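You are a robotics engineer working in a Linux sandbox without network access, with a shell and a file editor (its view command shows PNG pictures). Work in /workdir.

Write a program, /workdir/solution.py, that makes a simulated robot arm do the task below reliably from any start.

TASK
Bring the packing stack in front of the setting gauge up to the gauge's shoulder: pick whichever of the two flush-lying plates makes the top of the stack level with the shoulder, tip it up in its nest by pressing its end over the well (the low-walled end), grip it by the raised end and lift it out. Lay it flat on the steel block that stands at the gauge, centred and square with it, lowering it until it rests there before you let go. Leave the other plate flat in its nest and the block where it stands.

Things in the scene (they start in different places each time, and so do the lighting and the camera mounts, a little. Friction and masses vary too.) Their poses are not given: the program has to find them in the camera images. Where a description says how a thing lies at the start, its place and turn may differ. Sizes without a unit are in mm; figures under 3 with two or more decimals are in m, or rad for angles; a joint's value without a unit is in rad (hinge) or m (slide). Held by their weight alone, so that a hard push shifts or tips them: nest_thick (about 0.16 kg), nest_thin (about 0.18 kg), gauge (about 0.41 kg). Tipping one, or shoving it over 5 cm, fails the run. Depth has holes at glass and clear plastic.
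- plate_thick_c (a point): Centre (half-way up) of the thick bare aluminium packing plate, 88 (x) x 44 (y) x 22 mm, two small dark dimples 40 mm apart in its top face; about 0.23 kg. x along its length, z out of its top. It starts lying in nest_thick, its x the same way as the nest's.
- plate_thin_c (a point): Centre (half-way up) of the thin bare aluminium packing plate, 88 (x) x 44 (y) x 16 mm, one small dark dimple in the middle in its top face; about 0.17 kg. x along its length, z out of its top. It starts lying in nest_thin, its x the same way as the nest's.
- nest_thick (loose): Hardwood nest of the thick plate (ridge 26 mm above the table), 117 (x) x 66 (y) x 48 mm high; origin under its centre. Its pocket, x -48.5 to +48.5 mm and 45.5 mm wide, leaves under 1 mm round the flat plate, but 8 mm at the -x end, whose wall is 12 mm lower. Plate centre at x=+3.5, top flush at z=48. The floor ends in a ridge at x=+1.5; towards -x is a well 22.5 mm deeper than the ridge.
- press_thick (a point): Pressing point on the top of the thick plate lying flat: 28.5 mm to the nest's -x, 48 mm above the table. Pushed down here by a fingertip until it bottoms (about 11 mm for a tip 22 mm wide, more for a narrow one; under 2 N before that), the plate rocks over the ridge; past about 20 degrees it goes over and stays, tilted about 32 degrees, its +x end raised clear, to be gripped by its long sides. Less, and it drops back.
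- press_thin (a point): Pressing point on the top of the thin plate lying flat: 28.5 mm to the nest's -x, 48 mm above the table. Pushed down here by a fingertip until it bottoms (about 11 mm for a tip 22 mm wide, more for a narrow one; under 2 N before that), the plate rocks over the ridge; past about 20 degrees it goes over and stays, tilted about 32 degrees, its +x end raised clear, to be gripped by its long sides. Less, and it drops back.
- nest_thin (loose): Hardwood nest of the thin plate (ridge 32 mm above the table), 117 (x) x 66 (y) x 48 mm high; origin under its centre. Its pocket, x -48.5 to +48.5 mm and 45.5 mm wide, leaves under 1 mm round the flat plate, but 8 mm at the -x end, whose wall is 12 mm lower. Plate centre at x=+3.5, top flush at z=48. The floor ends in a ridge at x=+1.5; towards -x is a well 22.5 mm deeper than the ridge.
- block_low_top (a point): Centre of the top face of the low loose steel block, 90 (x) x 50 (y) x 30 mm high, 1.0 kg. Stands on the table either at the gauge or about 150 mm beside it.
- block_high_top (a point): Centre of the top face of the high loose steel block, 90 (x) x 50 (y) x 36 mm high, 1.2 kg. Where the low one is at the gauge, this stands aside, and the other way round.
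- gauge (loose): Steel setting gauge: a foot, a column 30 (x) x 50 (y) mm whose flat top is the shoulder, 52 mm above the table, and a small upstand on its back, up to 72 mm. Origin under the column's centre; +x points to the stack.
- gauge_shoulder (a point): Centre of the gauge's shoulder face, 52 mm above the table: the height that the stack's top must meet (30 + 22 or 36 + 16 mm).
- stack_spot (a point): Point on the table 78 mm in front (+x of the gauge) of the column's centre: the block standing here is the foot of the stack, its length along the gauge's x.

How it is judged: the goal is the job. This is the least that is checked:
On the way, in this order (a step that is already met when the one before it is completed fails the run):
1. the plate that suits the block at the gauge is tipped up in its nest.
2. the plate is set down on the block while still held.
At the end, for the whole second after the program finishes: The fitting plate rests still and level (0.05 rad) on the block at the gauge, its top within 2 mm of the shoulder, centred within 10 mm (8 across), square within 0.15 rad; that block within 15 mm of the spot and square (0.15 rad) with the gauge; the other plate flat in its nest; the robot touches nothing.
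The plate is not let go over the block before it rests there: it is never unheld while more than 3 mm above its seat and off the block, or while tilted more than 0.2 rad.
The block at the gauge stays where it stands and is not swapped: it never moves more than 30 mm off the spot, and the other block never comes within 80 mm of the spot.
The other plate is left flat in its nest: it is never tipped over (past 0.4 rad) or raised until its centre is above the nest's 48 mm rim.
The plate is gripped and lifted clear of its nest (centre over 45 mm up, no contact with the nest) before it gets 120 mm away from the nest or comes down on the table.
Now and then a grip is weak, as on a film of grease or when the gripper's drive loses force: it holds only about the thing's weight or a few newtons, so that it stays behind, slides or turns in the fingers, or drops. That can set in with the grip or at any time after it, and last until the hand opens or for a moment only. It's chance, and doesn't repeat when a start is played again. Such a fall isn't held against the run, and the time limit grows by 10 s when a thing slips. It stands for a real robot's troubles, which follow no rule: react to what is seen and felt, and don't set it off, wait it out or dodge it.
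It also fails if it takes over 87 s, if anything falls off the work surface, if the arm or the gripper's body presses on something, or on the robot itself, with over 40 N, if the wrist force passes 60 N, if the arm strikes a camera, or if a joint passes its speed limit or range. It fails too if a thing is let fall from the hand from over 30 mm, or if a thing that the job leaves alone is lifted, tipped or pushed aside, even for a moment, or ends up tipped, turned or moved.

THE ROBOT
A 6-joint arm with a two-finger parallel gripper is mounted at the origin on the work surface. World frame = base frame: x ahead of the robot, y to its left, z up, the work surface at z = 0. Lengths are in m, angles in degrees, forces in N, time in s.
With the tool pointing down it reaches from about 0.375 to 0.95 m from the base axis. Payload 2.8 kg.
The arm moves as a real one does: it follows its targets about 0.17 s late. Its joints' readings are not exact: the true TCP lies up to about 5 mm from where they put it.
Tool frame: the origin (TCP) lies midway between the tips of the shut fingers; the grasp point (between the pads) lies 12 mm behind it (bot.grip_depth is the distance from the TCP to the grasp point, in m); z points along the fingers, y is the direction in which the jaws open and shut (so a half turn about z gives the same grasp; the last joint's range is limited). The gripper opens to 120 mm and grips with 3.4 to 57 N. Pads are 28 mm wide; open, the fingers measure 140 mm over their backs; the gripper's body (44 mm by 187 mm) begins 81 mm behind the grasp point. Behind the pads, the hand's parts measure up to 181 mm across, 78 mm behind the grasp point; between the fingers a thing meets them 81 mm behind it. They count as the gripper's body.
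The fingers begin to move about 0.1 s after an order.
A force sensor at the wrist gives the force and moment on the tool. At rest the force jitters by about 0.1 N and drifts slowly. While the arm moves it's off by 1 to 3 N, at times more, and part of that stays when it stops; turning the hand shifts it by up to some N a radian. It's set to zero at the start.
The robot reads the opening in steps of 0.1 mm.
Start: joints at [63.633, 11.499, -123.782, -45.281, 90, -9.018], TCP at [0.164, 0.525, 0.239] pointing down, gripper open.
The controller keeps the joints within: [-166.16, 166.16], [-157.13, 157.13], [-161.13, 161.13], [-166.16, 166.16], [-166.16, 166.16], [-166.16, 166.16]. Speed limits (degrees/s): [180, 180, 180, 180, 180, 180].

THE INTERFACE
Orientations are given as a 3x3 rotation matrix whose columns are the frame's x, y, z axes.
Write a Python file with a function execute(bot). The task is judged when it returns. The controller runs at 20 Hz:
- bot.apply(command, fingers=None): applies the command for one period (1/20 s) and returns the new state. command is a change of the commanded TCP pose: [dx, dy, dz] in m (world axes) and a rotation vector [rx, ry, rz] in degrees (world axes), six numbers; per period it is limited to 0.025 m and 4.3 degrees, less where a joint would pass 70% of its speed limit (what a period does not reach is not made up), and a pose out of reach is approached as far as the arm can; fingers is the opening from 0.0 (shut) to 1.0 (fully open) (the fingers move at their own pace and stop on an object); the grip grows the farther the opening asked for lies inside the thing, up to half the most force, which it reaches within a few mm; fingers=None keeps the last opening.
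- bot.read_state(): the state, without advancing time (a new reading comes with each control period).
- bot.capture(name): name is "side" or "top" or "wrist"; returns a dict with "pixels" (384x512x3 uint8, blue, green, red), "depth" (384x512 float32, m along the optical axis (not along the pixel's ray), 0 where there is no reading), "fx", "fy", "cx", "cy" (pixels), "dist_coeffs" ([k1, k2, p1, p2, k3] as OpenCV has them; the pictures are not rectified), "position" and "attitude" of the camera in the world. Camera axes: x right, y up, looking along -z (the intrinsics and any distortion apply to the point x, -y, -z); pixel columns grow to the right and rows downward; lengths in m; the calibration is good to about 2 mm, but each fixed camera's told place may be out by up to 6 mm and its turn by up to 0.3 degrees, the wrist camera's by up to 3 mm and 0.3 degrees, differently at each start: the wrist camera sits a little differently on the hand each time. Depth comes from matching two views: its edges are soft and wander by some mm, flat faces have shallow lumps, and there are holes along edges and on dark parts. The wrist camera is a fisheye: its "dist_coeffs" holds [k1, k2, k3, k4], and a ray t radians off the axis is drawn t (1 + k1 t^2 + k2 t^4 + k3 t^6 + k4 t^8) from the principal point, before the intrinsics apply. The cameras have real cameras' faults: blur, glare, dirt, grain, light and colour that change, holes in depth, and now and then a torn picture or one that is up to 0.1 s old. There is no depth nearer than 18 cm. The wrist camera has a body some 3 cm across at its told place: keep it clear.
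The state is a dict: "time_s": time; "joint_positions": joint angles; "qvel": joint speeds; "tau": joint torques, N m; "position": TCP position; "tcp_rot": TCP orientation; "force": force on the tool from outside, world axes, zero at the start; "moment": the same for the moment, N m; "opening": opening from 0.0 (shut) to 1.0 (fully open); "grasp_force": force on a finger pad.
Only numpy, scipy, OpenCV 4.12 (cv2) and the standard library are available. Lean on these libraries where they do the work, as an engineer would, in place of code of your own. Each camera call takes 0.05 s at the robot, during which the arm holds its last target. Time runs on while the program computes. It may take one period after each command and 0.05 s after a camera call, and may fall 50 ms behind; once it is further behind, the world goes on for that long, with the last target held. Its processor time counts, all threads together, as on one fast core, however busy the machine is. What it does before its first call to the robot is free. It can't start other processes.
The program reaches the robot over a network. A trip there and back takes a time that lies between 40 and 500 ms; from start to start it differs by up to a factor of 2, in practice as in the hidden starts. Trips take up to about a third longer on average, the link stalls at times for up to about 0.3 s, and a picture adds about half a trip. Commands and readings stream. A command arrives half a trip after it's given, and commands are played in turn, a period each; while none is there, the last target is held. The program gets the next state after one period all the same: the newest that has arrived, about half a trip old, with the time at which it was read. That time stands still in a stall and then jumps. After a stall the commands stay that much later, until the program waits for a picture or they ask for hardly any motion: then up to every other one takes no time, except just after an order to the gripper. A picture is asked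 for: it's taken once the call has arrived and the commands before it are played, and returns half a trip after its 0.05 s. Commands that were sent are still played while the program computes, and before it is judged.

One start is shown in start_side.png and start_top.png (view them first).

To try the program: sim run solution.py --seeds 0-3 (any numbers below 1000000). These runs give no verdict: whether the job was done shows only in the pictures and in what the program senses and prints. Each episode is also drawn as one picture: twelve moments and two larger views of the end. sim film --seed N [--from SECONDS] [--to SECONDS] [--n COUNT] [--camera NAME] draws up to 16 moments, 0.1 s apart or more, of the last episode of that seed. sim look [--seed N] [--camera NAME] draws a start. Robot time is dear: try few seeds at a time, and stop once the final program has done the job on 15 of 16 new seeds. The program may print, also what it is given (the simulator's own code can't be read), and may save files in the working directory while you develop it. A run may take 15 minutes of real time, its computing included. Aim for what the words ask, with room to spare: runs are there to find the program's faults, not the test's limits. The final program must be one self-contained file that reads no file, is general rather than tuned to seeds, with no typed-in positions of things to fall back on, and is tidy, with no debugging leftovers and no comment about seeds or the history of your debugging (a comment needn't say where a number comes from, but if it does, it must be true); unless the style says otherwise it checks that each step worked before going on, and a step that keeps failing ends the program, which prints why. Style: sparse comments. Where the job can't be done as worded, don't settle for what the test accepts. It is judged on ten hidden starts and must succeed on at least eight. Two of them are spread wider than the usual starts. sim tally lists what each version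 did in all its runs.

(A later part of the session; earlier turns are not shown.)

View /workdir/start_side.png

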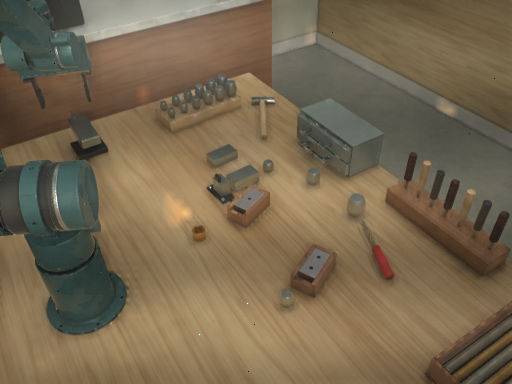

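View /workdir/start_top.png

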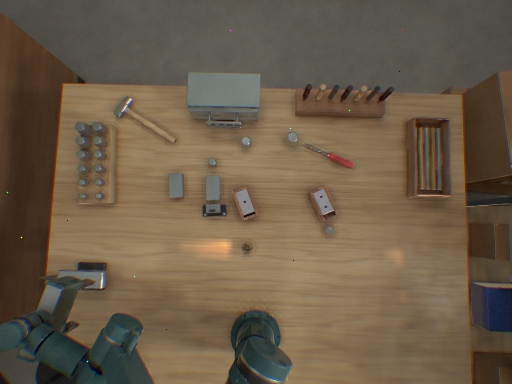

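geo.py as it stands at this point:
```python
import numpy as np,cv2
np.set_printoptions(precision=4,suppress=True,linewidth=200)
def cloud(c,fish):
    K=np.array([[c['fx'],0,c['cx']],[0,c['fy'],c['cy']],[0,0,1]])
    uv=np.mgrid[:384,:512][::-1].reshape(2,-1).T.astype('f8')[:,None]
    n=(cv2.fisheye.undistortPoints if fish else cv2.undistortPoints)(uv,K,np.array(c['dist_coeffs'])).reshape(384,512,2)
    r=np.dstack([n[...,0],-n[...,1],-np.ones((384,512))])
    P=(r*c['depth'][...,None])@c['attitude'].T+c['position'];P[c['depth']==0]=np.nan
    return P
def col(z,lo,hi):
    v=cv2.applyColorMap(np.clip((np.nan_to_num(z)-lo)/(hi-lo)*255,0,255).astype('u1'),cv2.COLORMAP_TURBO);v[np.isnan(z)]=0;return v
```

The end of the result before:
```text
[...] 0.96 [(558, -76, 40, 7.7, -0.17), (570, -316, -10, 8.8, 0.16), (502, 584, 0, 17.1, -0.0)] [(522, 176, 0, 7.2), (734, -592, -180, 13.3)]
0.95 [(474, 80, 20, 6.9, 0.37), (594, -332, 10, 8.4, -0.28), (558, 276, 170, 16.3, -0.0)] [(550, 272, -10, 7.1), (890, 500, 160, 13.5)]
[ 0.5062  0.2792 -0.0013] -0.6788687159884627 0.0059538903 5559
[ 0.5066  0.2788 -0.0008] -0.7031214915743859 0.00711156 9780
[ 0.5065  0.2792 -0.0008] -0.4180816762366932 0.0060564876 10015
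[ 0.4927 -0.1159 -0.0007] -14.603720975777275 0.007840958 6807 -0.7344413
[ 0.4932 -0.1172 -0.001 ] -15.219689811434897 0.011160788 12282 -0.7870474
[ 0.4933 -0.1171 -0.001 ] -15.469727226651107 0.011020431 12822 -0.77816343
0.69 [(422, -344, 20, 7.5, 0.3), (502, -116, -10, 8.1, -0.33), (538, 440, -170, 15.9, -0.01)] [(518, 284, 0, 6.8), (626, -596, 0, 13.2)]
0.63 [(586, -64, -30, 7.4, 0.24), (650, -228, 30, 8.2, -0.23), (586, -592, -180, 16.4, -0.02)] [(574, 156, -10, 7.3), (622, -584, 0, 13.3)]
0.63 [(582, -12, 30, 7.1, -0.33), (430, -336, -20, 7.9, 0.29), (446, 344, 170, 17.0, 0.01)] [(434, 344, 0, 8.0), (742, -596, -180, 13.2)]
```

```bash
cd /workdir; cat > rec.py <<'E'


import pickle as _pk, time as _tm
_execute = execute
class _Rec:
    def __init__(s, bot): s.bot=bot; s.log=[]; s.caps=[]; s.grip_depth=bot.grip_depth; s.cmd=np.zeros(3)
    def read_state(s): return s.bot.read_state()
    def apply(s, c, f=None):
        st=s.bot.apply(c,f); s.cmd=s.cmd+np.asarray(c)[:3]; s.log.append((st,s.cmd,f)); return st
    def capture(s, n):
        c=s.bot.capture(n); s.caps.append((n,c,s.bot.read_state())); return c
def execute(bot):
    r=_Rec(bot)
    try: _execute(r)
    finally:
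        f=f'/workdir/d/r_{int(_tm.time()*1000)%10**9}.pk'; print('REC',f,'t=%.1f'%bot.read_state()['time_s'])
        _pk.dump((r.caps,r.log),open(f,'wb'))
E
cat > exp.py <<'E'

def execute(bot):
    np.set_printoptions(precision=4,suppress=True)
    arm=Arm(bot)
    def T(*a): print('%.1f'%arm.state['time_s'],*a)
    shot=bot.capture('top');top=View('top',shot,Pose(shot['position'],shot['attitude']))
    hm=HeightMap(top,(.6,0),np.array([.3,.55]))
    nests=[p for p,e in hm.search(FULL_NEST,2)];stack=hm.search(np.vstack([GAUGE,block(33)]))[0][0]
    arm.move(stack@pose(-85,0,150)@DOWN);arm.hold(1);arm.target=arm.measured()
    shot=bot.capture('wrist');cam=Pose(shot['position'],shot['attitude'])
    off,sc=finger_offset(View('wrist',shot,cam),arm.measured());T(off,sc)
    def look():
        arm.settle();shot=bot.capture('wrist');return View('wrist',shot,Pose(shot['position']-arm.target.R@off,shot['attitude']))
    v=look();st=HeightMap(v,stack.p,.13).search(np.vstack([GAUGE,block(33)]))[0][0]
    q=st.local(v.points);h=np.median(v.heights[(abs(q[:,0])<.03)&(abs(q[:,1])<.015)]);H=30 if h<.033 else 36;t=52-H
    st,n=align(v.raised,np.vstack([GAUGE[:1],block(H)]),st,(X,Y,Z,YAW));T(h,st.p,st.yaw)
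    nest=max(nests,key=lambda n:dimple_vote(top,n,t))
    arm.move(nest@pose(-50,0,130)@DOWN,gap=0);v=look()
    nest=HeightMap(v,nest.p,.1).search(FULL_NEST)[0][0];nest,n=align(v.raised,FULL_NEST,nest,(X,Y,Z,YAW));T(nest.p,nest.yaw,dimple_vote(v,nest,t))
    arm.move(nest@pose(-30,0,53)@DOWN);arm.settle();z=arm.force()
    T(arm.lower(nest.p[2]+.034,.004,3,z),arm.target.p-nest.p);arm.hold(.7);T(arm.force()-z)
    arm.move(nest@pose(-40,0,135)@DOWN);arm.hold(.1,120);arm.hold(.6);v=look()
    pl=nest@pose(RIDGE_X,0,RIM-t,pitch=32)@pose(2,0,t/2)
    q=nest.local(v.raised);pts=v.raised[(abs(q[:,1])<.018)&(abs(q[:,0])<.046)]
    pl2,n=align(pts,slab(88,44,t),pl,(X,Z,PITCH));T((nest.inverse()@pl).p,(nest.inverse()@pl2).p,pl2.pitch,n)
    n2,n=align(v.raised,NEST,nest,(X,Y,Z,YAW));T(n2.p,n2.yaw)
    g=nest@pose(20,0,53,pitch=14)@DOWN
    arm.move(g.shifted(UP*.03),gap=70);arm.move(g,.06);arm.settle();z=arm.force();T(z)
    arm.hold(1.2,30);T(arm.gap,arm.state['grasp_force'],arm.force()-z);look()
    ih=g.inverse()@pl2
    arm.move(g.shifted(nest.R@[.008,0,.07]),.1);look();T(arm.gap,arm.force()-z)
    seat=st@pose(0,0,H+t/2);pp=seat@ih.inverse()
    arm.move(pp.shifted(UP*.09));look();arm.move(pp.shifted(UP*.006),.15);look();z=arm.force()
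    T(arm.lower(pp.p[2]-.006,.004,2,z),arm.target.p-pp.p);arm.hold(.7);T(arm.force()-z)
    arm.hold(1,70);arm.move(arm.target.shifted(UP*.05));arm.move(st@pose(-70,0,150)@DOWN,gap=120);v=look()
    f,n=align(v.raised[v.raised[:,2]>.042],slab(88,44,t),seat,(X,Y,Z,YAW));T((st.inverse()@f).p,f.yaw-st.yaw)
E
cat core.py exp.py rec.py > dev.py; sim run dev.py --seeds 0-1
```

```text
seed 0: ran (41.88 s, 0.48 s of it while the program computed)
  peaks (forces smoothed over 0.04 s; joint_speed as a share of its limit): {'wrist_N': 7.84, 'joint_speed': 0.28}
  printed:
    3.6 [0.     0.0027 0.0003] 0.8043284
    4.3 0.029990198067669314 [ 0.5068  0.282  -0.001 ] -0.7359877054497795
    9.2 [ 0.4169 -0.3394 -0.0007] 20.472806891349286 0.92282104
    14.8 True [-0.0281 -0.0105  0.0414]
    15.7 [-4.4955 -1.669   3.6656]
    17.3 [-0.0026  0.      0.0364] [-0.0012  0.      0.0357] 31.455645184461144 4794
    17.3 [ 0.4196 -0.3401 -0.0006] 20.13774008457642
    20.3 [ 0.3078 -0.0062  0.484 ]
    21.7 43.7558294470353 18.508204221725464 [ 0.8943 -1.3814 -1.3193]
    25.2 30.003997335109926 [-0.2627  0.0512 -0.3128]
    35.7 False [ 0.      0.     -0.0062]
    36.6 [ 0.0398 -0.0867  0.0255]
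    39.8 [0.    0.    0.041] 0.0
    REC /workdir/d/r_218146845.pk t=40.3
seed 1: ran (42.68 s, 0.47 s of it while the program computed)
  peaks (forces smoothed over 0.04 s; joint_speed as a share of its limit): {'wrist_N': 31.85, 'joint_speed': 0.32}
  printed:
    4.2 [0.0008 0.     0.0005] 0.8255088
    4.9 0.03606623307317158 [ 0.5733  0.1474 -0.0025] -5.878518450950614
    9.0 [ 0.646  -0.2353 -0.0024] 29.29779503990776 0.74158597
    16.0 True [-0.0262 -0.0147  0.035 ]
    17.0 [-13.5445   6.0934  21.0726]
    18.7 [-0.001   0.      0.0398] [-0.0013  0.      0.0394] 31.666909412412977 4602
    18.7 [ 0.646  -0.2349 -0.0024] 29.78072332636446
    21.8 [-0.1673  0.1829  0.4433]
    23.2 43.61692205196535 28.477294743061066 [-0.0552 -0.3249 -0.0108]
    27.6 43.61692205196535 [-0.0439 -0.1175 -2.4081]
    36.1 True [ 0.      0.     -0.0012]
    37.0 [-16.8609  -3.053   28.8423]
    40.5 [-0.0003  0.0011  0.044 ] 0.511560319884631
    REC /workdir/d/r_218124124.pk t=41.2
seed 0 drawn, picture: /workdir/pics/film_15_0.png
seed 1 drawn, picture: /workdir/pics/film_15_1.png
2 run
```

View /workdir/pics/film_15_0.png

```bash
cd /workdir; cat > show.py <<'E'
import pickle,sys
from geo import *
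def show(f,name='m.png'):
    caps,log=pickle.load(open(f,'rb'));t=[]
    for n,c,s in caps[1:]:
        im=c['pixels'].copy();cv2.putText(im,'%.1f'%s['time_s'],(5,25),0,.8,(0,0,255),2)
        t.append(np.vstack([im,col(cloud(c,n=='wrist')[...,2],-.005,.15)]))
    return t
def grid(t,name,w=4):
    while len(t)%w:t.append(t[0]*0)
    cv2.imwrite(name,np.vstack([np.hstack(t[i:i+w]) for i in range(0,len(t),w)]))
def trace(f,a,b,k=1):
    caps,log=pickle.load(open(f,'rb'))
    for s,c,g in log[::k]:
        if a<s['time_s']<b: print('%.2f'%s['time_s'],np.round(s['position']*1e3,1),'%.1f'%(c[2]*1e3+239),np.round(s['force'],1),np.round(s['moment'],3),'%.1f %.1f'%(s['opening']*120,s['grasp_force']))
E
python3 -c "
from show import *
grid(show('d/r_218124124.pk')[1:]+show('d/r_218146845.pk')[4:5],'m.png')
trace('d/r_218124124.pk',13.5,17,2);print();trace('d/r_218124124.pk',35,37.5);print();trace('d/r_218146845.pk',12.5,15.7,2);print();trace('d/r_218146845.pk',20.3,25.3,2);print();trace('d/r_218124124.pk',22,33,4)"
```

View /workdir/m.png

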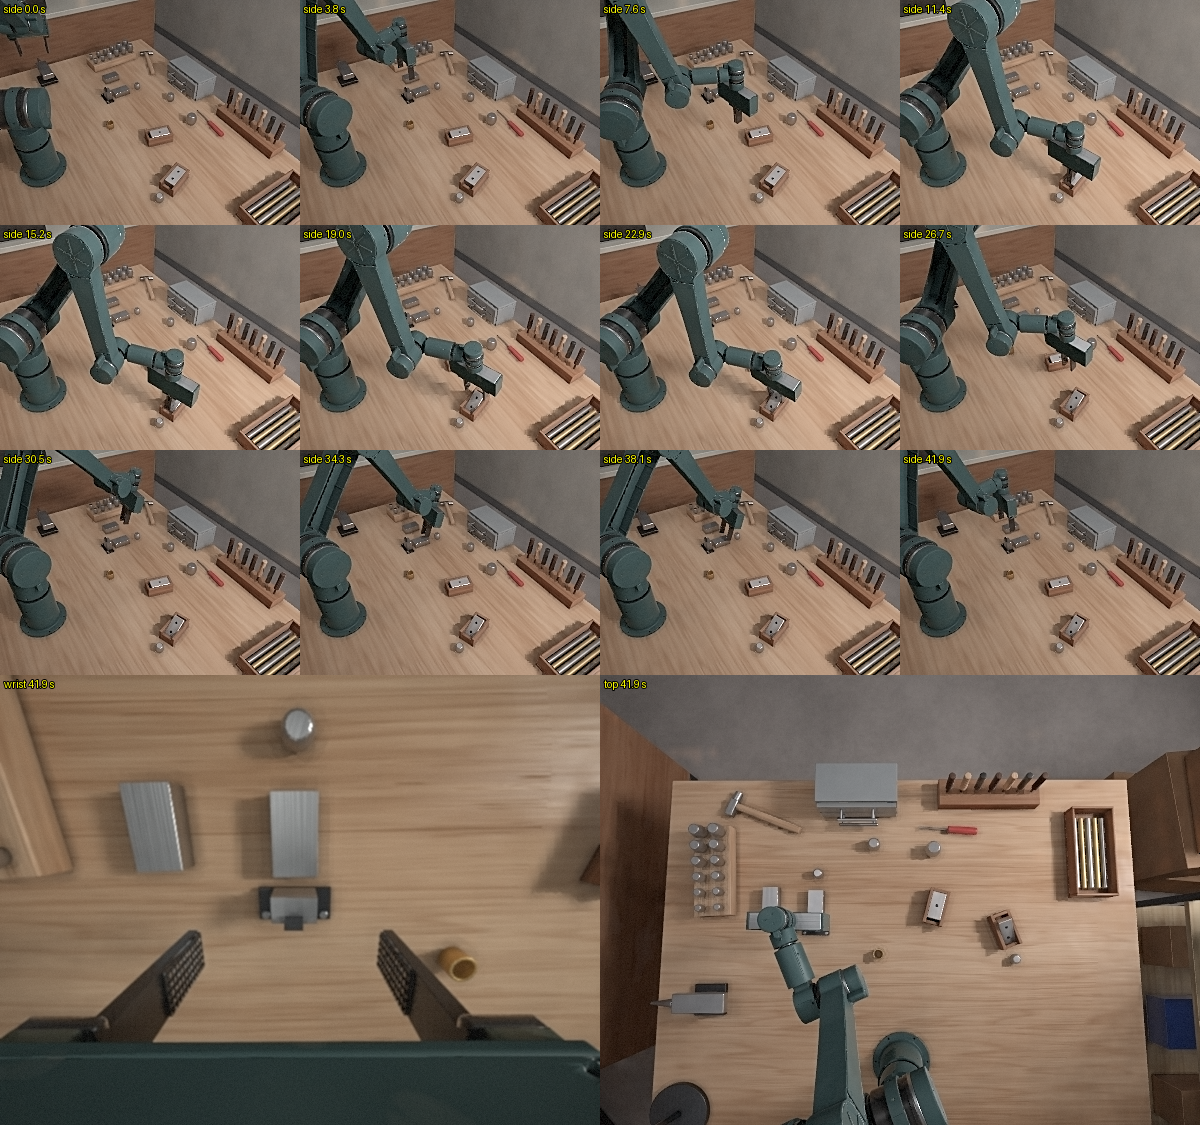

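```text
13.58 [ 619.9 -250.2   44.8] 42.8 [-0.5 -0.1  0.7] [-0.029  0.04   0.016] 0.4 0.1
13.72 [ 619.8 -250.2   44.2] 42.4 [-0.3  0.   0.5] [-0.017  0.053  0.011] 0.4 0.2
13.79 [ 619.7 -250.1   43.9] 42.0 [-0.3  0.1  0.4] [-0.001  0.039 -0.   ] 0.4 0.1
13.89 [ 620.2 -250.3   43.9] 41.6 [-0.2  0.2  0.3] [ 0.021  0.039 -0.004] 0.4 0.1
13.99 [ 620.1 -250.4   43.6] 41.2 [-0.3  0.1  0.5] [-0.01   0.053 -0.001] 0.4 0.1
14.12 [ 620.1 -250.3   43.1] 40.8 [-0.2  0.2  0.4] [-0.016  0.035 -0.009] 0.4 0.1
14.22 [ 620.  -250.2   42.6] 40.4 [-0.2  0.1  0.4] [-0.014  0.004 -0.011] 0.4 0.1
14.27 [ 620.  -250.2   42.4] 40.0 [-0.2  0.1  0.5] [-0.003  0.016  0.016] 0.4 0.1
14.37 [ 619.9 -250.2   42. ] 39.6 [-0.4  0.2  0.4] [-0.003  0.004  0.015] 0.4 0.0
14.51 [ 619.9 -250.1   41.3] 39.2 [-0.3  0.4  0. ] [-0.002  0.021  0.01 ] 0.4 0.0
14.59 [ 619.8 -250.1   41. ] 38.8 [-0.2  0.3  0.1] [-0.007  0.007 -0.007] 0.4 0.0
14.69 [ 619.7 -250.    40.5] 38.4 [-0.1  0.2  0.2] [-0.005  0.011  0.011] 0.4 0.0
14.79 [ 620.2 -250.3   40.4] 38.0 [ 0.  -0.   0.3] [-0.009 -0.005 -0.004] 0.4 0.0
14.90 [ 620.2 -250.3   40. ] 37.6 [-0.2  0.2  0.2] [ 0.017  0.009 -0.001] 0.4 0.0
15.01 [ 620.1 -250.3   39.5] 37.2 [-0.2 -0.   0.4] [ 0.001  0.006 -0.005] 0.4 0.0
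15.11 [ 620.  -250.2   39.1] 36.8 [-0.3 -0.1  0.3] [0.016 0.014 0.003] 0.4 0.0
15.22 [ 620.  -250.2   38.6] 36.4 [-0.2  0.   0.2] [ 0.009 -0.003 -0.003] 0.4 0.0
15.31 [ 619.9 -250.1   38.2] 36.0 [-0.3  0.2  0. ] [0.002 0.014 0.001] 0.4 0.0
15.41 [ 619.9 -250.1   37.8] 35.6 [-0.   0.   0.3] [-0.006  0.004  0.005] 0.4 0.0
15.50 [ 619.8 -250.1   37.4] 35.2 [-0.  -0.   0.2] [ 0.01   0.007 -0.008] 0.4 0.0
15.62 [ 619.9 -250.2   36.9] 34.8 [-0.3 -0.   0. ] [-0.012  0.012  0.003] 0.4 0.0
15.72 [ 620.3 -250.4   36.9] 34.4 [-0.2  0.   0.1] [0.01  0.012 0.002] 0.4 0.0
15.82 [ 620.1 -250.3   36.3] 34.0 [-0.3  0.2 -0.1] [-0.002  0.017  0.006] 0.4 0.0
15.90 [ 620.2 -250.3   36.1] 33.6 [-0.8  0.3  1. ] [0.059 0.106 0.011] 0.4 0.5
15.97 [ 620.3 -250.3   36. ] 33.2 [-1.6  0.5  2.6] [0.14  0.233 0.018] 0.4 1.2
16.08 [ 620.4 -250.4   35.8] 33.0 [-3.   1.   5.1] [0.297 0.503 0.047] 0.4 2.6
16.18 [ 620.5 -250.4   35.7] 33.0 [-4.7  2.   7.9] [0.454 0.804 0.051] 0.4 4.0
16.32 [ 620.6 -250.5   35.5] 33.0 [-6.7  3.  11.3] [0.709 1.231 0.089] 0.4 5.8
16.43 [ 620.6 -250.5   35.4] 33.0 [-8.3  3.5 13.7] [0.867 1.556 0.096] 0.4 7.1
16.52 [ 620.7 -250.5   35.3] 33.0 [-10.2   4.4  16.1] [1.058 1.884 0.121] 0.4 8.4
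16.62 [ 620.8 -250.6   35.3] 33.0 [-11.9   5.3  18.9] [1.251 2.251 0.142] 0.4 9.8
16.73 [ 620.8 -250.6   35.2] 33.0 [-13.2   5.9  20.6] [1.381 2.472 0.171] 0.4 10.8
16.82 [ 620.9 -250.6   35.2] 33.0 [-13.6   5.9  21.1] [1.428 2.564 0.158] 0.4 11.0
16.93 [ 620.8 -250.6   35.2] 33.0 [-13.7   6.   21.2] [1.451 2.565 0.172] 0.4 11.1

35.02 [598.4 144.6  47.4] 45.5 [-0.4 -0.4 -1.5] [-0.046 -0.439 -0.014] 43.6 28.5
35.08 [598.3 144.5  47. ] 45.3 [-0.4 -0.1 -1.8] [-0.053 -0.442 -0.004] 43.6 28.5
35.12 [598.3 144.5  46.8] 45.1 [-0.3  0.1 -1.6] [-0.036 -0.421 -0.004] 43.6 28.5
35.19 [598.4 144.6  46.6] 44.9 [-0.4  0.1 -1.6] [-0.048 -0.414  0.001] 43.6 28.5
35.24 [598.4 144.6  46.4] 44.7 [-0.5  0.1 -1.6] [-0.056 -0.423  0.018] 43.6 28.5
35.29 [598.3 144.6  46.2] 44.5 [-0.4  0.2 -1.7] [-0.035 -0.418  0.006] 43.6 28.5
35.34 [598.4 144.6  46.1] 44.3 [-0.3  0.2 -1.6] [-0.03  -0.413  0.003] 43.6 28.5
35.39 [598.4 144.6  45.9] 44.1 [-0.3  0.3 -1.6] [-0.046 -0.429  0.007] 43.6 28.5
35.44 [598.4 144.6  45.7] 43.9 [-0.3  0.2 -1.4] [-0.046 -0.424 -0.   ] 43.6 28.5
35.48 [598.4 144.6  45.6] 43.7 [-0.4  0.1 -1.3] [-0.036 -0.425  0.022] 43.6 28.5
35.48 [598.4 144.6  45.6] 43.5 [-0.4  0.1 -1.3] [-0.06  -0.418 -0.   ] 43.6 28.5
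35.53 [598.4 144.6  45.4] 43.3 [-0.3 -0.1 -1.5] [-0.062 -0.418 -0.012] 43.6 28.5
35.58 [598.4 144.6  45.2] 43.1 [-0.5  0.1 -1.5] [-0.049 -0.41  -0.005] 43.6 28.5
35.67 [598.4 144.6  45. ] 42.9 [-0.3  0.2 -1.4] [-0.053 -0.424 -0.007] 43.6 28.5
35.72 [598.4 144.6  44.8] 42.7 [-0.4  0.1 -1.3] [-0.028 -0.414  0.011] 43.6 28.5
35.77 [598.4 144.6  44.6] 42.5 [-0.5  0.2 -1.4] [-0.033 -0.421  0.015] 43.6 28.5
35.84 [598.4 144.6  44.3] 42.3 [-0.4  0.3 -1.5] [-0.046 -0.415 -0.007] 43.6 28.5
35.89 [598.4 144.6  44.1] 42.1 [-0.6  0.2 -1.4] [-0.05  -0.438  0.009] 43.6 28.5
35.93 [598.4 144.6  43.9] 41.9 [-0.4  0.1 -1.3] [-0.045 -0.42   0.004] 43.6 28.5
35.98 [598.5 144.6  43.8] 41.7 [-0.4  0.2 -1.1] [-0.059 -0.38  -0.001] 43.6 28.5
36.02 [598.5 144.6  43.6] 41.5 [-0.7  0.  -0.7] [-0.035 -0.265  0.002] 43.6 28.5
36.08 [598.5 144.6  43.5] 41.3 [-0.7 -0.  -0.1] [-0.051 -0.188  0.042] 43.6 28.5
36.11 [598.5 144.6  43.4] 41.1 [-1.7 -0.5  2. ] [-0.066  0.156  0.05 ] 43.6 28.5
36.16 [598.5 144.6  43.4] 41.1 [-3.  -0.5  3.7] [-0.066  0.519  0.057] 43.6 28.5
36.21 [598.6 144.6  43.4] 41.1 [-4.1 -1.   5.5] [-0.084  0.856  0.118] 43.6 28.5
36.24 [598.6 144.6  43.4] 41.1 [-5.4 -1.1  7.5] [-0.1    1.208  0.142] 43.6 28.5
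36.24 [598.6 144.6  43.4] 41.1 [-5.4 -1.1  7.5] [-0.1    1.208  0.142] 43.6 28.5
36.29 [598.6 144.6  43.4] 41.1 [-6.8 -1.3 10.1] [-0.133  1.652  0.149] 43.6 28.5
36.34 [598.6 144.6  43.3] 41.1 [-7.9 -1.5 11.6] [-0.151  1.976  0.212] 43.6 28.5
36.39 [598.6 144.6  43.3] 41.1 [-9.  -1.8 13.7] [-0.195  2.349  0.209] 43.6 28.5
36.54 [598.7 144.6  43.3] 41.1 [-12.5  -2.2  19.4] [-0.273  3.342  0.261] 43.6 28.5
36.59 [598.7 144.6  43.3] 41.1 [-13.6  -2.5  21.1] [-0.297  3.711  0.297] 43.6 28.5
36.64 [598.7 144.6  43.3] 41.1 [-14.7  -2.7  23. ] [-0.333  4.044  0.3  ] 43.6 28.5
36.69 [598.7 144.6  43.3] 41.1 [-15.7  -2.9  24.9] [-0.348  4.375  0.321] 43.6 28.5
36.71 [598.7 144.6  43.3] 41.1 [-16.   -2.9  25.3] [-0.357  4.435  0.319] 43.6 28.5
36.76 [598.7 144.6  43.2] 41.1 [-16.6  -3.   26.2] [-0.366  4.644  0.313] 43.6 28.5
36.81 [598.7 144.6  43.3] 41.1 [-16.9  -3.   26.7] [-0.373  4.745  0.337] 43.6 28.5
36.89 [598.8 144.6  43.3] 41.1 [-17.2  -3.1  27.1] [-0.387  4.802  0.335] 43.6 28.5
36.94 [598.7 144.6  43.3] 41.1 [-17.3  -3.   27.2] [-0.392  4.838  0.324] 43.6 28.5
36.99 [598.7 144.6  43.3] 41.1 [-17.2  -3.1  27.2] [-0.401  4.854  0.345] 43.6 28.5
37.04 [598.8 144.6  43.3] 41.1 [-17.3  -3.1  27.2] [-0.386  4.843  0.337] 43.6 28.5
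37.09 [598.7 144.6  43.3] 41.1 [-17.2  -3.2  27.3] [-0.4    4.858  0.347] 43.6 28.5
37.14 [598.7 144.6  43.3] 41.1 [-17.2  -3.1  27.3] [-0.383  4.838  0.34 ] 43.6 28.5
37.16 [598.8 144.6  43.3] 41.1 [-17.4  -3.1  27.4] [-0.401  4.848  0.336] 43.6 28.5
37.21 [598.8 144.6  43.3] 41.1 [-17.2  -3.1  27.3] [-0.386  4.839  0.325] 43.6 28.5
37.26 [598.7 144.6  43.3] 41.1 [-17.3  -3.   27.3] [-0.395  4.852  0.343] 43.6 28.5
37.31 [598.7 144.6  43.3] 41.1 [-17.2  -3.   27.2] [-0.4    4.849  0.344] 43.6 28.5
37.38 [598.7 144.6  43.3] 41.1 [-17.2  -3.1  27.2] [-0.383  4.849  0.352] 43.6 28.5
37.43 [598.8 144.6  43.3] 41.1 [-17.3  -3.1  27.3] [-0.397  4.84   0.342] 43.6 28.5
37.49 [598.8 144.6  43.3] 41.1 [-17.2  -3.1  27.3] [-0.397  4.852  0.339] 43.6 28.5

12.53 [ 388.9 -350.    51.6] 50.2 [0.5 0.2 0.3] [ 0.004 -0.029  0.003] 0.4 0.0
12.63 [ 388.8 -349.8   51.1] 49.8 [0.3 0.2 0.2] [ 0.028 -0.028  0.003] 0.4 0.0
12.73 [ 388.8 -349.8   50.7] 49.4 [ 0.3 -0.1  0.2] [-0.015 -0.002 -0.002] 0.4 0.0
12.80 [ 388.7 -349.8   50.4] 49.0 [0.4 0.2 0.2] [ 0.007 -0.011 -0.027] 0.4 0.0
12.92 [ 388.7 -349.7   50.1] 48.6 [ 0.5 -0.1  0.2] [ 0.012 -0.017 -0.008] 0.4 0.0
13.02 [ 388.7 -349.7   49.7] 48.2 [ 0.7 -0.2  0.2] [ 0.001 -0.008 -0.001] 0.4 0.0
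13.12 [ 388.6 -349.6   49.3] 47.8 [0.4 0.  0.3] [ 0.002 -0.014 -0.003] 0.4 0.0
13.23 [ 388.5 -349.5   48.8] 47.4 [ 0.5 -0.1  0.2] [-0.003 -0.012  0.011] 0.4 0.0
13.32 [ 388.5 -349.5   48.4] 47.0 [ 0.4 -0.4  0.2] [-0.005 -0.006 -0.002] 0.4 0.0
13.43 [ 388.4 -349.4   47.9] 46.6 [ 0.1 -0.   0.5] [ 0.002 -0.007  0.004] 0.4 0.0
13.53 [ 388.4 -349.3   47.5] 46.2 [0.1 0.  0.3] [ 0.009  0.007 -0.011] 0.4 0.0
13.62 [ 388.3 -349.3   47.1] 45.8 [ 0.1 -0.2  0.1] [-0.006 -0.005 -0.01 ] 0.4 0.0
13.72 [ 388.3 -349.2   46.7] 45.4 [ 0.1 -0.1  0.2] [-0.003  0.     0.017] 0.4 0.0
13.83 [ 388.2 -349.2   46.2] 45.0 [-0.1 -0.4  0.4] [-0.009  0.028  0.001] 0.4 0.1
13.93 [ 388.1 -349.2   45.9] 44.6 [-0.2 -0.3  1. ] [-0.014  0.07  -0.016] 0.4 0.3
14.03 [ 388.  -349.3   45.5] 44.2 [-0.8 -0.4  1.2] [-0.063  0.164  0.002] 0.4 0.5
14.12 [ 388.2 -349.3   45.2] 43.8 [-0.1  0.1  0.9] [ 0.043  0.08  -0.007] 0.4 0.3
14.16 [ 388.6 -349.4   45.1] 43.4 [-0.   0.4  0.9] [0.039 0.086 0.008] 0.4 0.3
14.23 [ 388.7 -349.7   44.9] 43.0 [-0.3 -0.   0.7] [-0.001  0.082 -0.003] 0.4 0.2
14.36 [ 388.7 -349.8   44.5] 42.6 [-0.6 -0.   1. ] [0.034 0.153 0.006] 0.4 0.4
14.53 [ 388.6 -350.1   43.9] 42.2 [-1.7  0.1  2.3] [0.045 0.411 0.01 ] 0.4 1.0
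14.60 [ 388.7 -350.2   43.7] 41.8 [-1.3 -0.1  1.9] [-0.016  0.322  0.012] 0.4 0.9
14.72 [ 388.4 -350.3   43.2] 41.4 [-2.8 -0.3  2.8] [ 0.012  0.615 -0.004] 0.4 1.6
14.81 [ 388.2 -350.5   42.9] 41.2 [-3.6  0.   3.8] [0.013 0.813 0.026] 0.4 2.0
14.91 [ 387.9 -350.6   42.5] 41.2 [-5.4 -0.3  4.7] [0.01  1.139 0.021] 0.4 2.8
15.01 [ 388.  -350.6   42.1] 41.2 [-5.1 -0.8  4.4] [-0.078  1.038  0.023] 0.4 2.7
15.13 [ 388.1 -350.8   41.6] 41.2 [-5.1 -0.7  4.2] [-0.101  1.041  0.01 ] 0.4 2.5
15.23 [ 388.1 -350.8   41.3] 41.2 [-4.6 -1.   4. ] [-0.147  1.015  0.014] 0.4 2.4
15.33 [ 388.4 -350.7   41. ] 41.2 [-4.5 -1.3  3.8] [-0.237  0.945 -0.014] 0.4 2.4
15.43 [ 388.5 -350.7   40.9] 41.2 [-4.3 -1.6  3.9] [-0.287  0.964 -0.001] 0.4 2.4
15.50 [ 388.6 -350.6   40.9] 41.2 [-4.4 -1.8  3.9] [-0.3    0.94  -0.004] 0.4 2.4
15.63 [ 388.7 -350.6   40.9] 41.2 [-4.2 -1.9  3.9] [-0.331  0.921  0.007] 0.4 2.4

20.38 [ 435.8 -332.5   52.4] 52.8 [ 0.3 -0.   0.5] [-0.067  0.18   0.006] 70.0 0.0
20.48 [ 435.8 -332.5   52.3] 52.8 [ 0.3 -0.1  0.4] [-0.067  0.175  0.002] 70.0 0.0
20.58 [ 435.8 -332.5   52.3] 52.8 [0.3 0.  0.5] [-0.062  0.183 -0.013] 70.0 0.0
20.67 [ 435.8 -332.5   52.3] 52.8 [0.4 0.  0.4] [-0.065  0.168  0.005] 70.0 0.0
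20.73 [ 435.8 -332.5   52.3] 52.8 [0.3 0.1 0.4] [-0.08   0.178 -0.019] 70.0 0.0
20.83 [ 435.8 -332.5   52.3] 52.8 [ 0.3 -0.1  0.6] [-0.056  0.189 -0.009] 60.3 0.0
20.90 [ 436.  -333.1   52.7] 52.8 [-1.7 -1.   4. ] [0.142 0.538 0.072] 43.8 11.0
21.08 [ 435.9 -332.9   52.5] 52.8 [ 1.2 -1.5 -0.8] [-0.364  0.049 -0.045] 43.6 28.5
21.16 [ 435.9 -333.    52.5] 52.8 [ 1.3 -1.5 -0.9] [-0.395  0.035 -0.065] 43.8 18.8
21.24 [ 435.9 -333.    52.5] 52.8 [ 1.2 -1.5 -0.8] [-0.382  0.03  -0.067] 43.8 18.5
21.33 [ 435.9 -333.    52.5] 52.8 [ 1.3 -1.4 -0.8] [-0.37   0.041 -0.058] 43.8 18.5
21.47 [ 435.9 -333.    52.5] 52.8 [ 1.2 -1.4 -0.8] [-0.403  0.049 -0.061] 43.8 18.5
21.56 [ 435.9 -333.    52.5] 52.8 [ 1.2 -1.4 -0.8] [-0.406  0.039 -0.07 ] 43.8 18.5
21.68 [ 435.9 -333.    52.5] 52.8 [ 1.2 -1.4 -0.9] [-0.386  0.038 -0.067] 43.8 18.5
22.30 [ 435.9 -333.    52.5] 53.1 [ 1.2 -1.3 -0.8] [-0.387  0.034 -0.072] 43.8 18.5
22.44 [ 435.9 -333.    52.5] 55.7 [ 1.3 -1.4 -0.8] [-0.384  0.039 -0.053] 43.8 18.5
22.54 [ 435.9 -333.    52.5] 60.6 [ 1.3 -1.5 -0.8] [-0.4    0.043 -0.068] 43.8 18.5
22.65 [ 435.9 -333.    52.5] 67.6 [ 1.2 -1.4 -0.7] [-0.378  0.042 -0.073] 43.8 18.5
22.75 [ 435.9 -333.    52.5] 76.0 [ 1.2 -1.3 -0.8] [-0.394  0.034 -0.069] 43.8 18.5
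22.81 [ 435.9 -333.    52.5] 85.4 [ 1.1 -1.4 -0.8] [-0.387  0.051 -0.065] 43.8 18.5
22.95 [ 435.9 -333.    52.5] 94.9 [ 1.2 -1.3 -0.9] [-0.392  0.03  -0.07 ] 43.8 18.5
23.02 [ 435.5 -332.5   53.2] 103.9 [-0.2 -1.3 -1.9] [-0.412  0.189 -0.041] 43.8 18.5
23.12 [ 436.8 -332.5   58.9] 111.7 [-0.2  0.4 -1. ] [-0.068  0.296 -0.01 ] 43.2 18.5
23.25 [ 439.1 -333.3   70. ] 117.7 [ 0.2 -0.4  0.8] [-0.084  0.176 -0.004] 31.9 0.0
23.35 [ 439.4 -332.1   78.5] 121.5 [0.4 0.3 0.1] [-0.064  0.199  0.001] 30.3 0.0
23.44 [ 440.2 -331.6   87. ] 122.8 [-0.   0.4  0.3] [-0.055  0.186  0.002] 30.0 0.0
23.52 [ 440.8 -331.2   94. ] 122.8 [ 0.1  0.9 -0.1] [-0.063  0.186  0.002] 30.0 0.0
23.60 [ 441.5 -330.7  101.4] 122.8 [ 1.  -0.2  0.4] [-0.08   0.174  0.006] 30.0 0.0
23.71 [ 442.1 -330.   109.7] 122.8 [-0.5 -0.3  0.9] [-0.069  0.187 -0.005] 30.0 0.0
23.81 [ 442.4 -329.3  115.5] 122.8 [1.  0.1 0.2] [-0.064  0.182  0.007] 30.0 0.0
23.95 [ 442.6 -328.5  120.1] 122.8 [ 0.8 -0.1  0.2] [-0.064  0.176  0.005] 30.0 0.0
24.05 [ 442.4 -328.2  120.9] 122.8 [ 0.2  0.2 -0.1] [-0.064  0.181 -0.016] 30.0 0.0
24.06 [ 442.4 -328.2  120.9] 122.8 [ 0.2  0.1 -0.2] [-0.069  0.191 -0.011] 30.0 0.0
24.06 [ 442.4 -328.2  120.9] 122.8 [ 0.2  0.1 -0.2] [-0.069  0.191 -0.011] 30.0 0.0
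24.29 [ 442.1 -328.2  121. ] 122.8 [ 0.5 -0.1 -0. ] [-0.07   0.178 -0.001] 30.0 0.0
24.39 [ 442.3 -328.5  121.2] 122.8 [ 0.1  0.1 -0.1] [-0.069  0.196  0.003] 30.0 0.0
25.10 [ 443.2 -329.7  122.2] 122.8 [-0.   0.   0.2] [-0.058  0.197  0.003] 30.0 0.0
25.20 [ 443.2 -329.7  122.2] 122.8 [0.1 0.1 0.2] [-0.061  0.187  0.003] 30.0 0.0

22.12 [ 663.7 -225.7   50.6] 51.0 [-0.2  0.1  0.3] [-0.088  0.179 -0.005] 70.0 0.0
22.32 [ 663.7 -225.7   50.6] 51.0 [-0.2  0.1  0.2] [-0.09   0.179 -0.006] 70.0 0.0
22.54 [ 663.6 -225.8   50.6] 51.0 [-0.  -0.2  0.4] [-0.154  0.125 -0.016] 43.6 28.5
22.73 [ 663.6 -225.8   50.6] 51.0 [-0.1 -0.2  0.4] [-0.16   0.197 -0.015] 43.6 28.5
22.94 [ 663.6 -225.8   50.6] 51.0 [-0.2 -0.1  0.4] [-0.148  0.195 -0.   ] 43.6 28.5
23.13 [ 663.7 -225.8   50.6] 51.0 [-0.2 -0.1  0.5] [-0.164  0.184 -0.006] 43.6 28.5
24.11 [ 663.6 -225.8   50.6] 51.3 [-0.2 -0.1  0.4] [-0.148  0.183 -0.009] 43.6 28.5
24.31 [ 663.6 -225.8   50.5] 58.9 [ 0.1 -0.4 -0. ] [-0.235  0.166 -0.013] 43.9 12.6
24.52 [ 663.6 -225.8   50.5] 74.3 [ 0.1 -0.3 -0.2] [-0.217  0.148 -0.002] 43.9 12.6
24.72 [ 663.6 -225.8   50.5] 93.1 [ 0.  -0.2 -0.1] [-0.229  0.144  0.006] 43.9 12.6
24.93 [ 665.  -225.1   59.4] 109.9 [ 0.1  0.1 -2.3] [-0.15   0.252 -0.009] 43.6 28.5
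25.07 [ 667.3 -224.7   73.5] 119.7 [-0.2  0.6 -2. ] [0.01  0.338 0.007] 43.6 28.5
25.29 [ 669.3 -223.9   94.2] 121.0 [ 0.1 -0.  -1.2] [-0.124  0.234 -0.001] 43.6 28.5
25.49 [ 669.8 -222.4  108.8] 121.0 [-0.  -0.2 -2.2] [-0.125  0.235 -0.002] 43.6 28.5
25.64 [ 670.  -221.6  116.3] 121.0 [-0.1 -0.2 -1.8] [-0.133  0.244 -0.   ] 43.6 28.5
25.92 [ 669.6 -221.2  119.3] 121.0 [-0.   0.3 -2. ] [-0.119  0.243 -0.003] 43.6 28.5
26.10 [ 669.6 -221.2  119.4] 121.0 [ 0.1  0.1 -2. ] [-0.132  0.252  0.001] 43.6 28.5
26.27 [ 669.5 -221.3  119.5] 121.0 [ 0.1  0.2 -2. ] [-0.1    0.23   0.012] 43.6 28.5
26.51 [ 669.6 -221.4  119.6] 121.0 [-0.2  0.2 -2.1] [-0.132  0.252 -0.   ] 43.6 28.5
27.50 [ 670.4 -221.8  120.3] 121.0 [-0.4  0.1 -2. ] [-0.11   0.272  0.   ] 43.6 28.5
27.68 [ 670.8 -222.   120.7] 121.1 [-0.1 -0.  -1.8] [-0.111  0.26  -0.007] 43.6 28.5
27.90 [ 670.8 -222.1  120.7] 121.6 [-0.2  0.1 -2. ] [-0.12   0.232 -0.009] 43.6 28.5
27.98 [ 670.9 -222.1  120.8] 122.7 [-0.1  0.1 -1.8] [-0.127  0.256 -0.   ] 43.6 28.5
28.28 [ 671.8 -219.5  122.4] 124.1 [-0.2 -1.2 -1.8] [-0.176  0.249 -0.028] 43.6 28.5
28.50 [ 667.8 -199.1  122.7] 125.8 [ 1.3 -0.3 -1.5] [-0.155  0.223 -0.004] 43.6 28.5
28.64 [ 664.4 -177.   124. ] 127.6 [-0.  -1.5 -1.4] [-0.048  0.142 -0.008] 43.6 28.5
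28.88 [ 654.8 -128.   125.4] 129.2 [ 0.7 -1.6  0.2] [-0.106  0.071 -0.009] 43.6 28.5
29.05 [646.5 -83.8 126.9] 130.7 [ 0.9  0.3 -2.7] [-0.05   0.002 -0.007] 43.6 28.5
29.28 [628.9 -16.6 125.1] 131.7 [-1.5  1.1 -2.9] [ 0.124 -0.077 -0.021] 43.6 28.5
29.50 [618.8  34.4 127.2] 132.3 [-0.6  0.8 -3.3] [-0.021 -0.224 -0.008] 43.6 28.5
29.62 [612.9  64.  128.3] 132.3 [ 0.9  0.2 -1.6] [ 0.016 -0.27  -0.01 ] 43.6 28.5
29.90 [603.2 116.8 133.5] 132.3 [-0.   0.2 -2.1] [ 0.02  -0.348 -0.021] 43.6 28.5
30.10 [599.6 138.3 135.7] 132.3 [-0.4  1.2 -1.8] [ 0.021 -0.378 -0.024] 43.6 28.5
30.28 [598.4 143.4 133.1] 132.3 [-0.1  0.3 -1.8] [-0.034 -0.415 -0.015] 43.6 28.5
30.43 [598.5 143.9 132.3] 132.3 [ 0.2  0.3 -1.8] [-0.009 -0.425  0.   ] 43.6 28.5
31.34 [598.6 144.6 131.8] 131.7 [-0.1  0.3 -1.7] [-0.045 -0.412  0.017] 43.6 28.5
31.56 [598.6 144.6 131.9] 117.3 [-0.   0.3 -1.7] [-0.035 -0.417 -0.   ] 43.6 28.5
31.77 [598.6 144.6 131.8] 90.3 [-0.   0.3 -1.7] [-0.037 -0.43  -0.004] 43.6 28.5
31.91 [598.6 144.6 131. ] 63.3 [ 0.3  0.4 -1.1] [-0.036 -0.445  0.002] 43.6 28.5
32.16 [602.  144.9 114.3] 49.0 [ 0.3  0.1 -1.1] [-0.043 -0.441 -0.011] 43.6 28.5
32.35 [598.4 144.5  86.9] 48.3 [-1.5  0.3 -1.7] [-0.056 -0.376  0.002] 43.6 28.5
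32.56 [598.5 144.6  62.5] 48.3 [-0.2  0.  -2.1] [-0.049 -0.443 -0.012] 43.6 28.5
32.69 [598.2 144.5  51.9] 48.3 [-0.4  0.1 -2.2] [-0.045 -0.426  0.02 ] 43.6 28.5
32.97 [599.1 144.6  48.6] 48.3 [-0.4  0.1 -1.4] [-0.036 -0.404  0.012] 43.6 28.5
```

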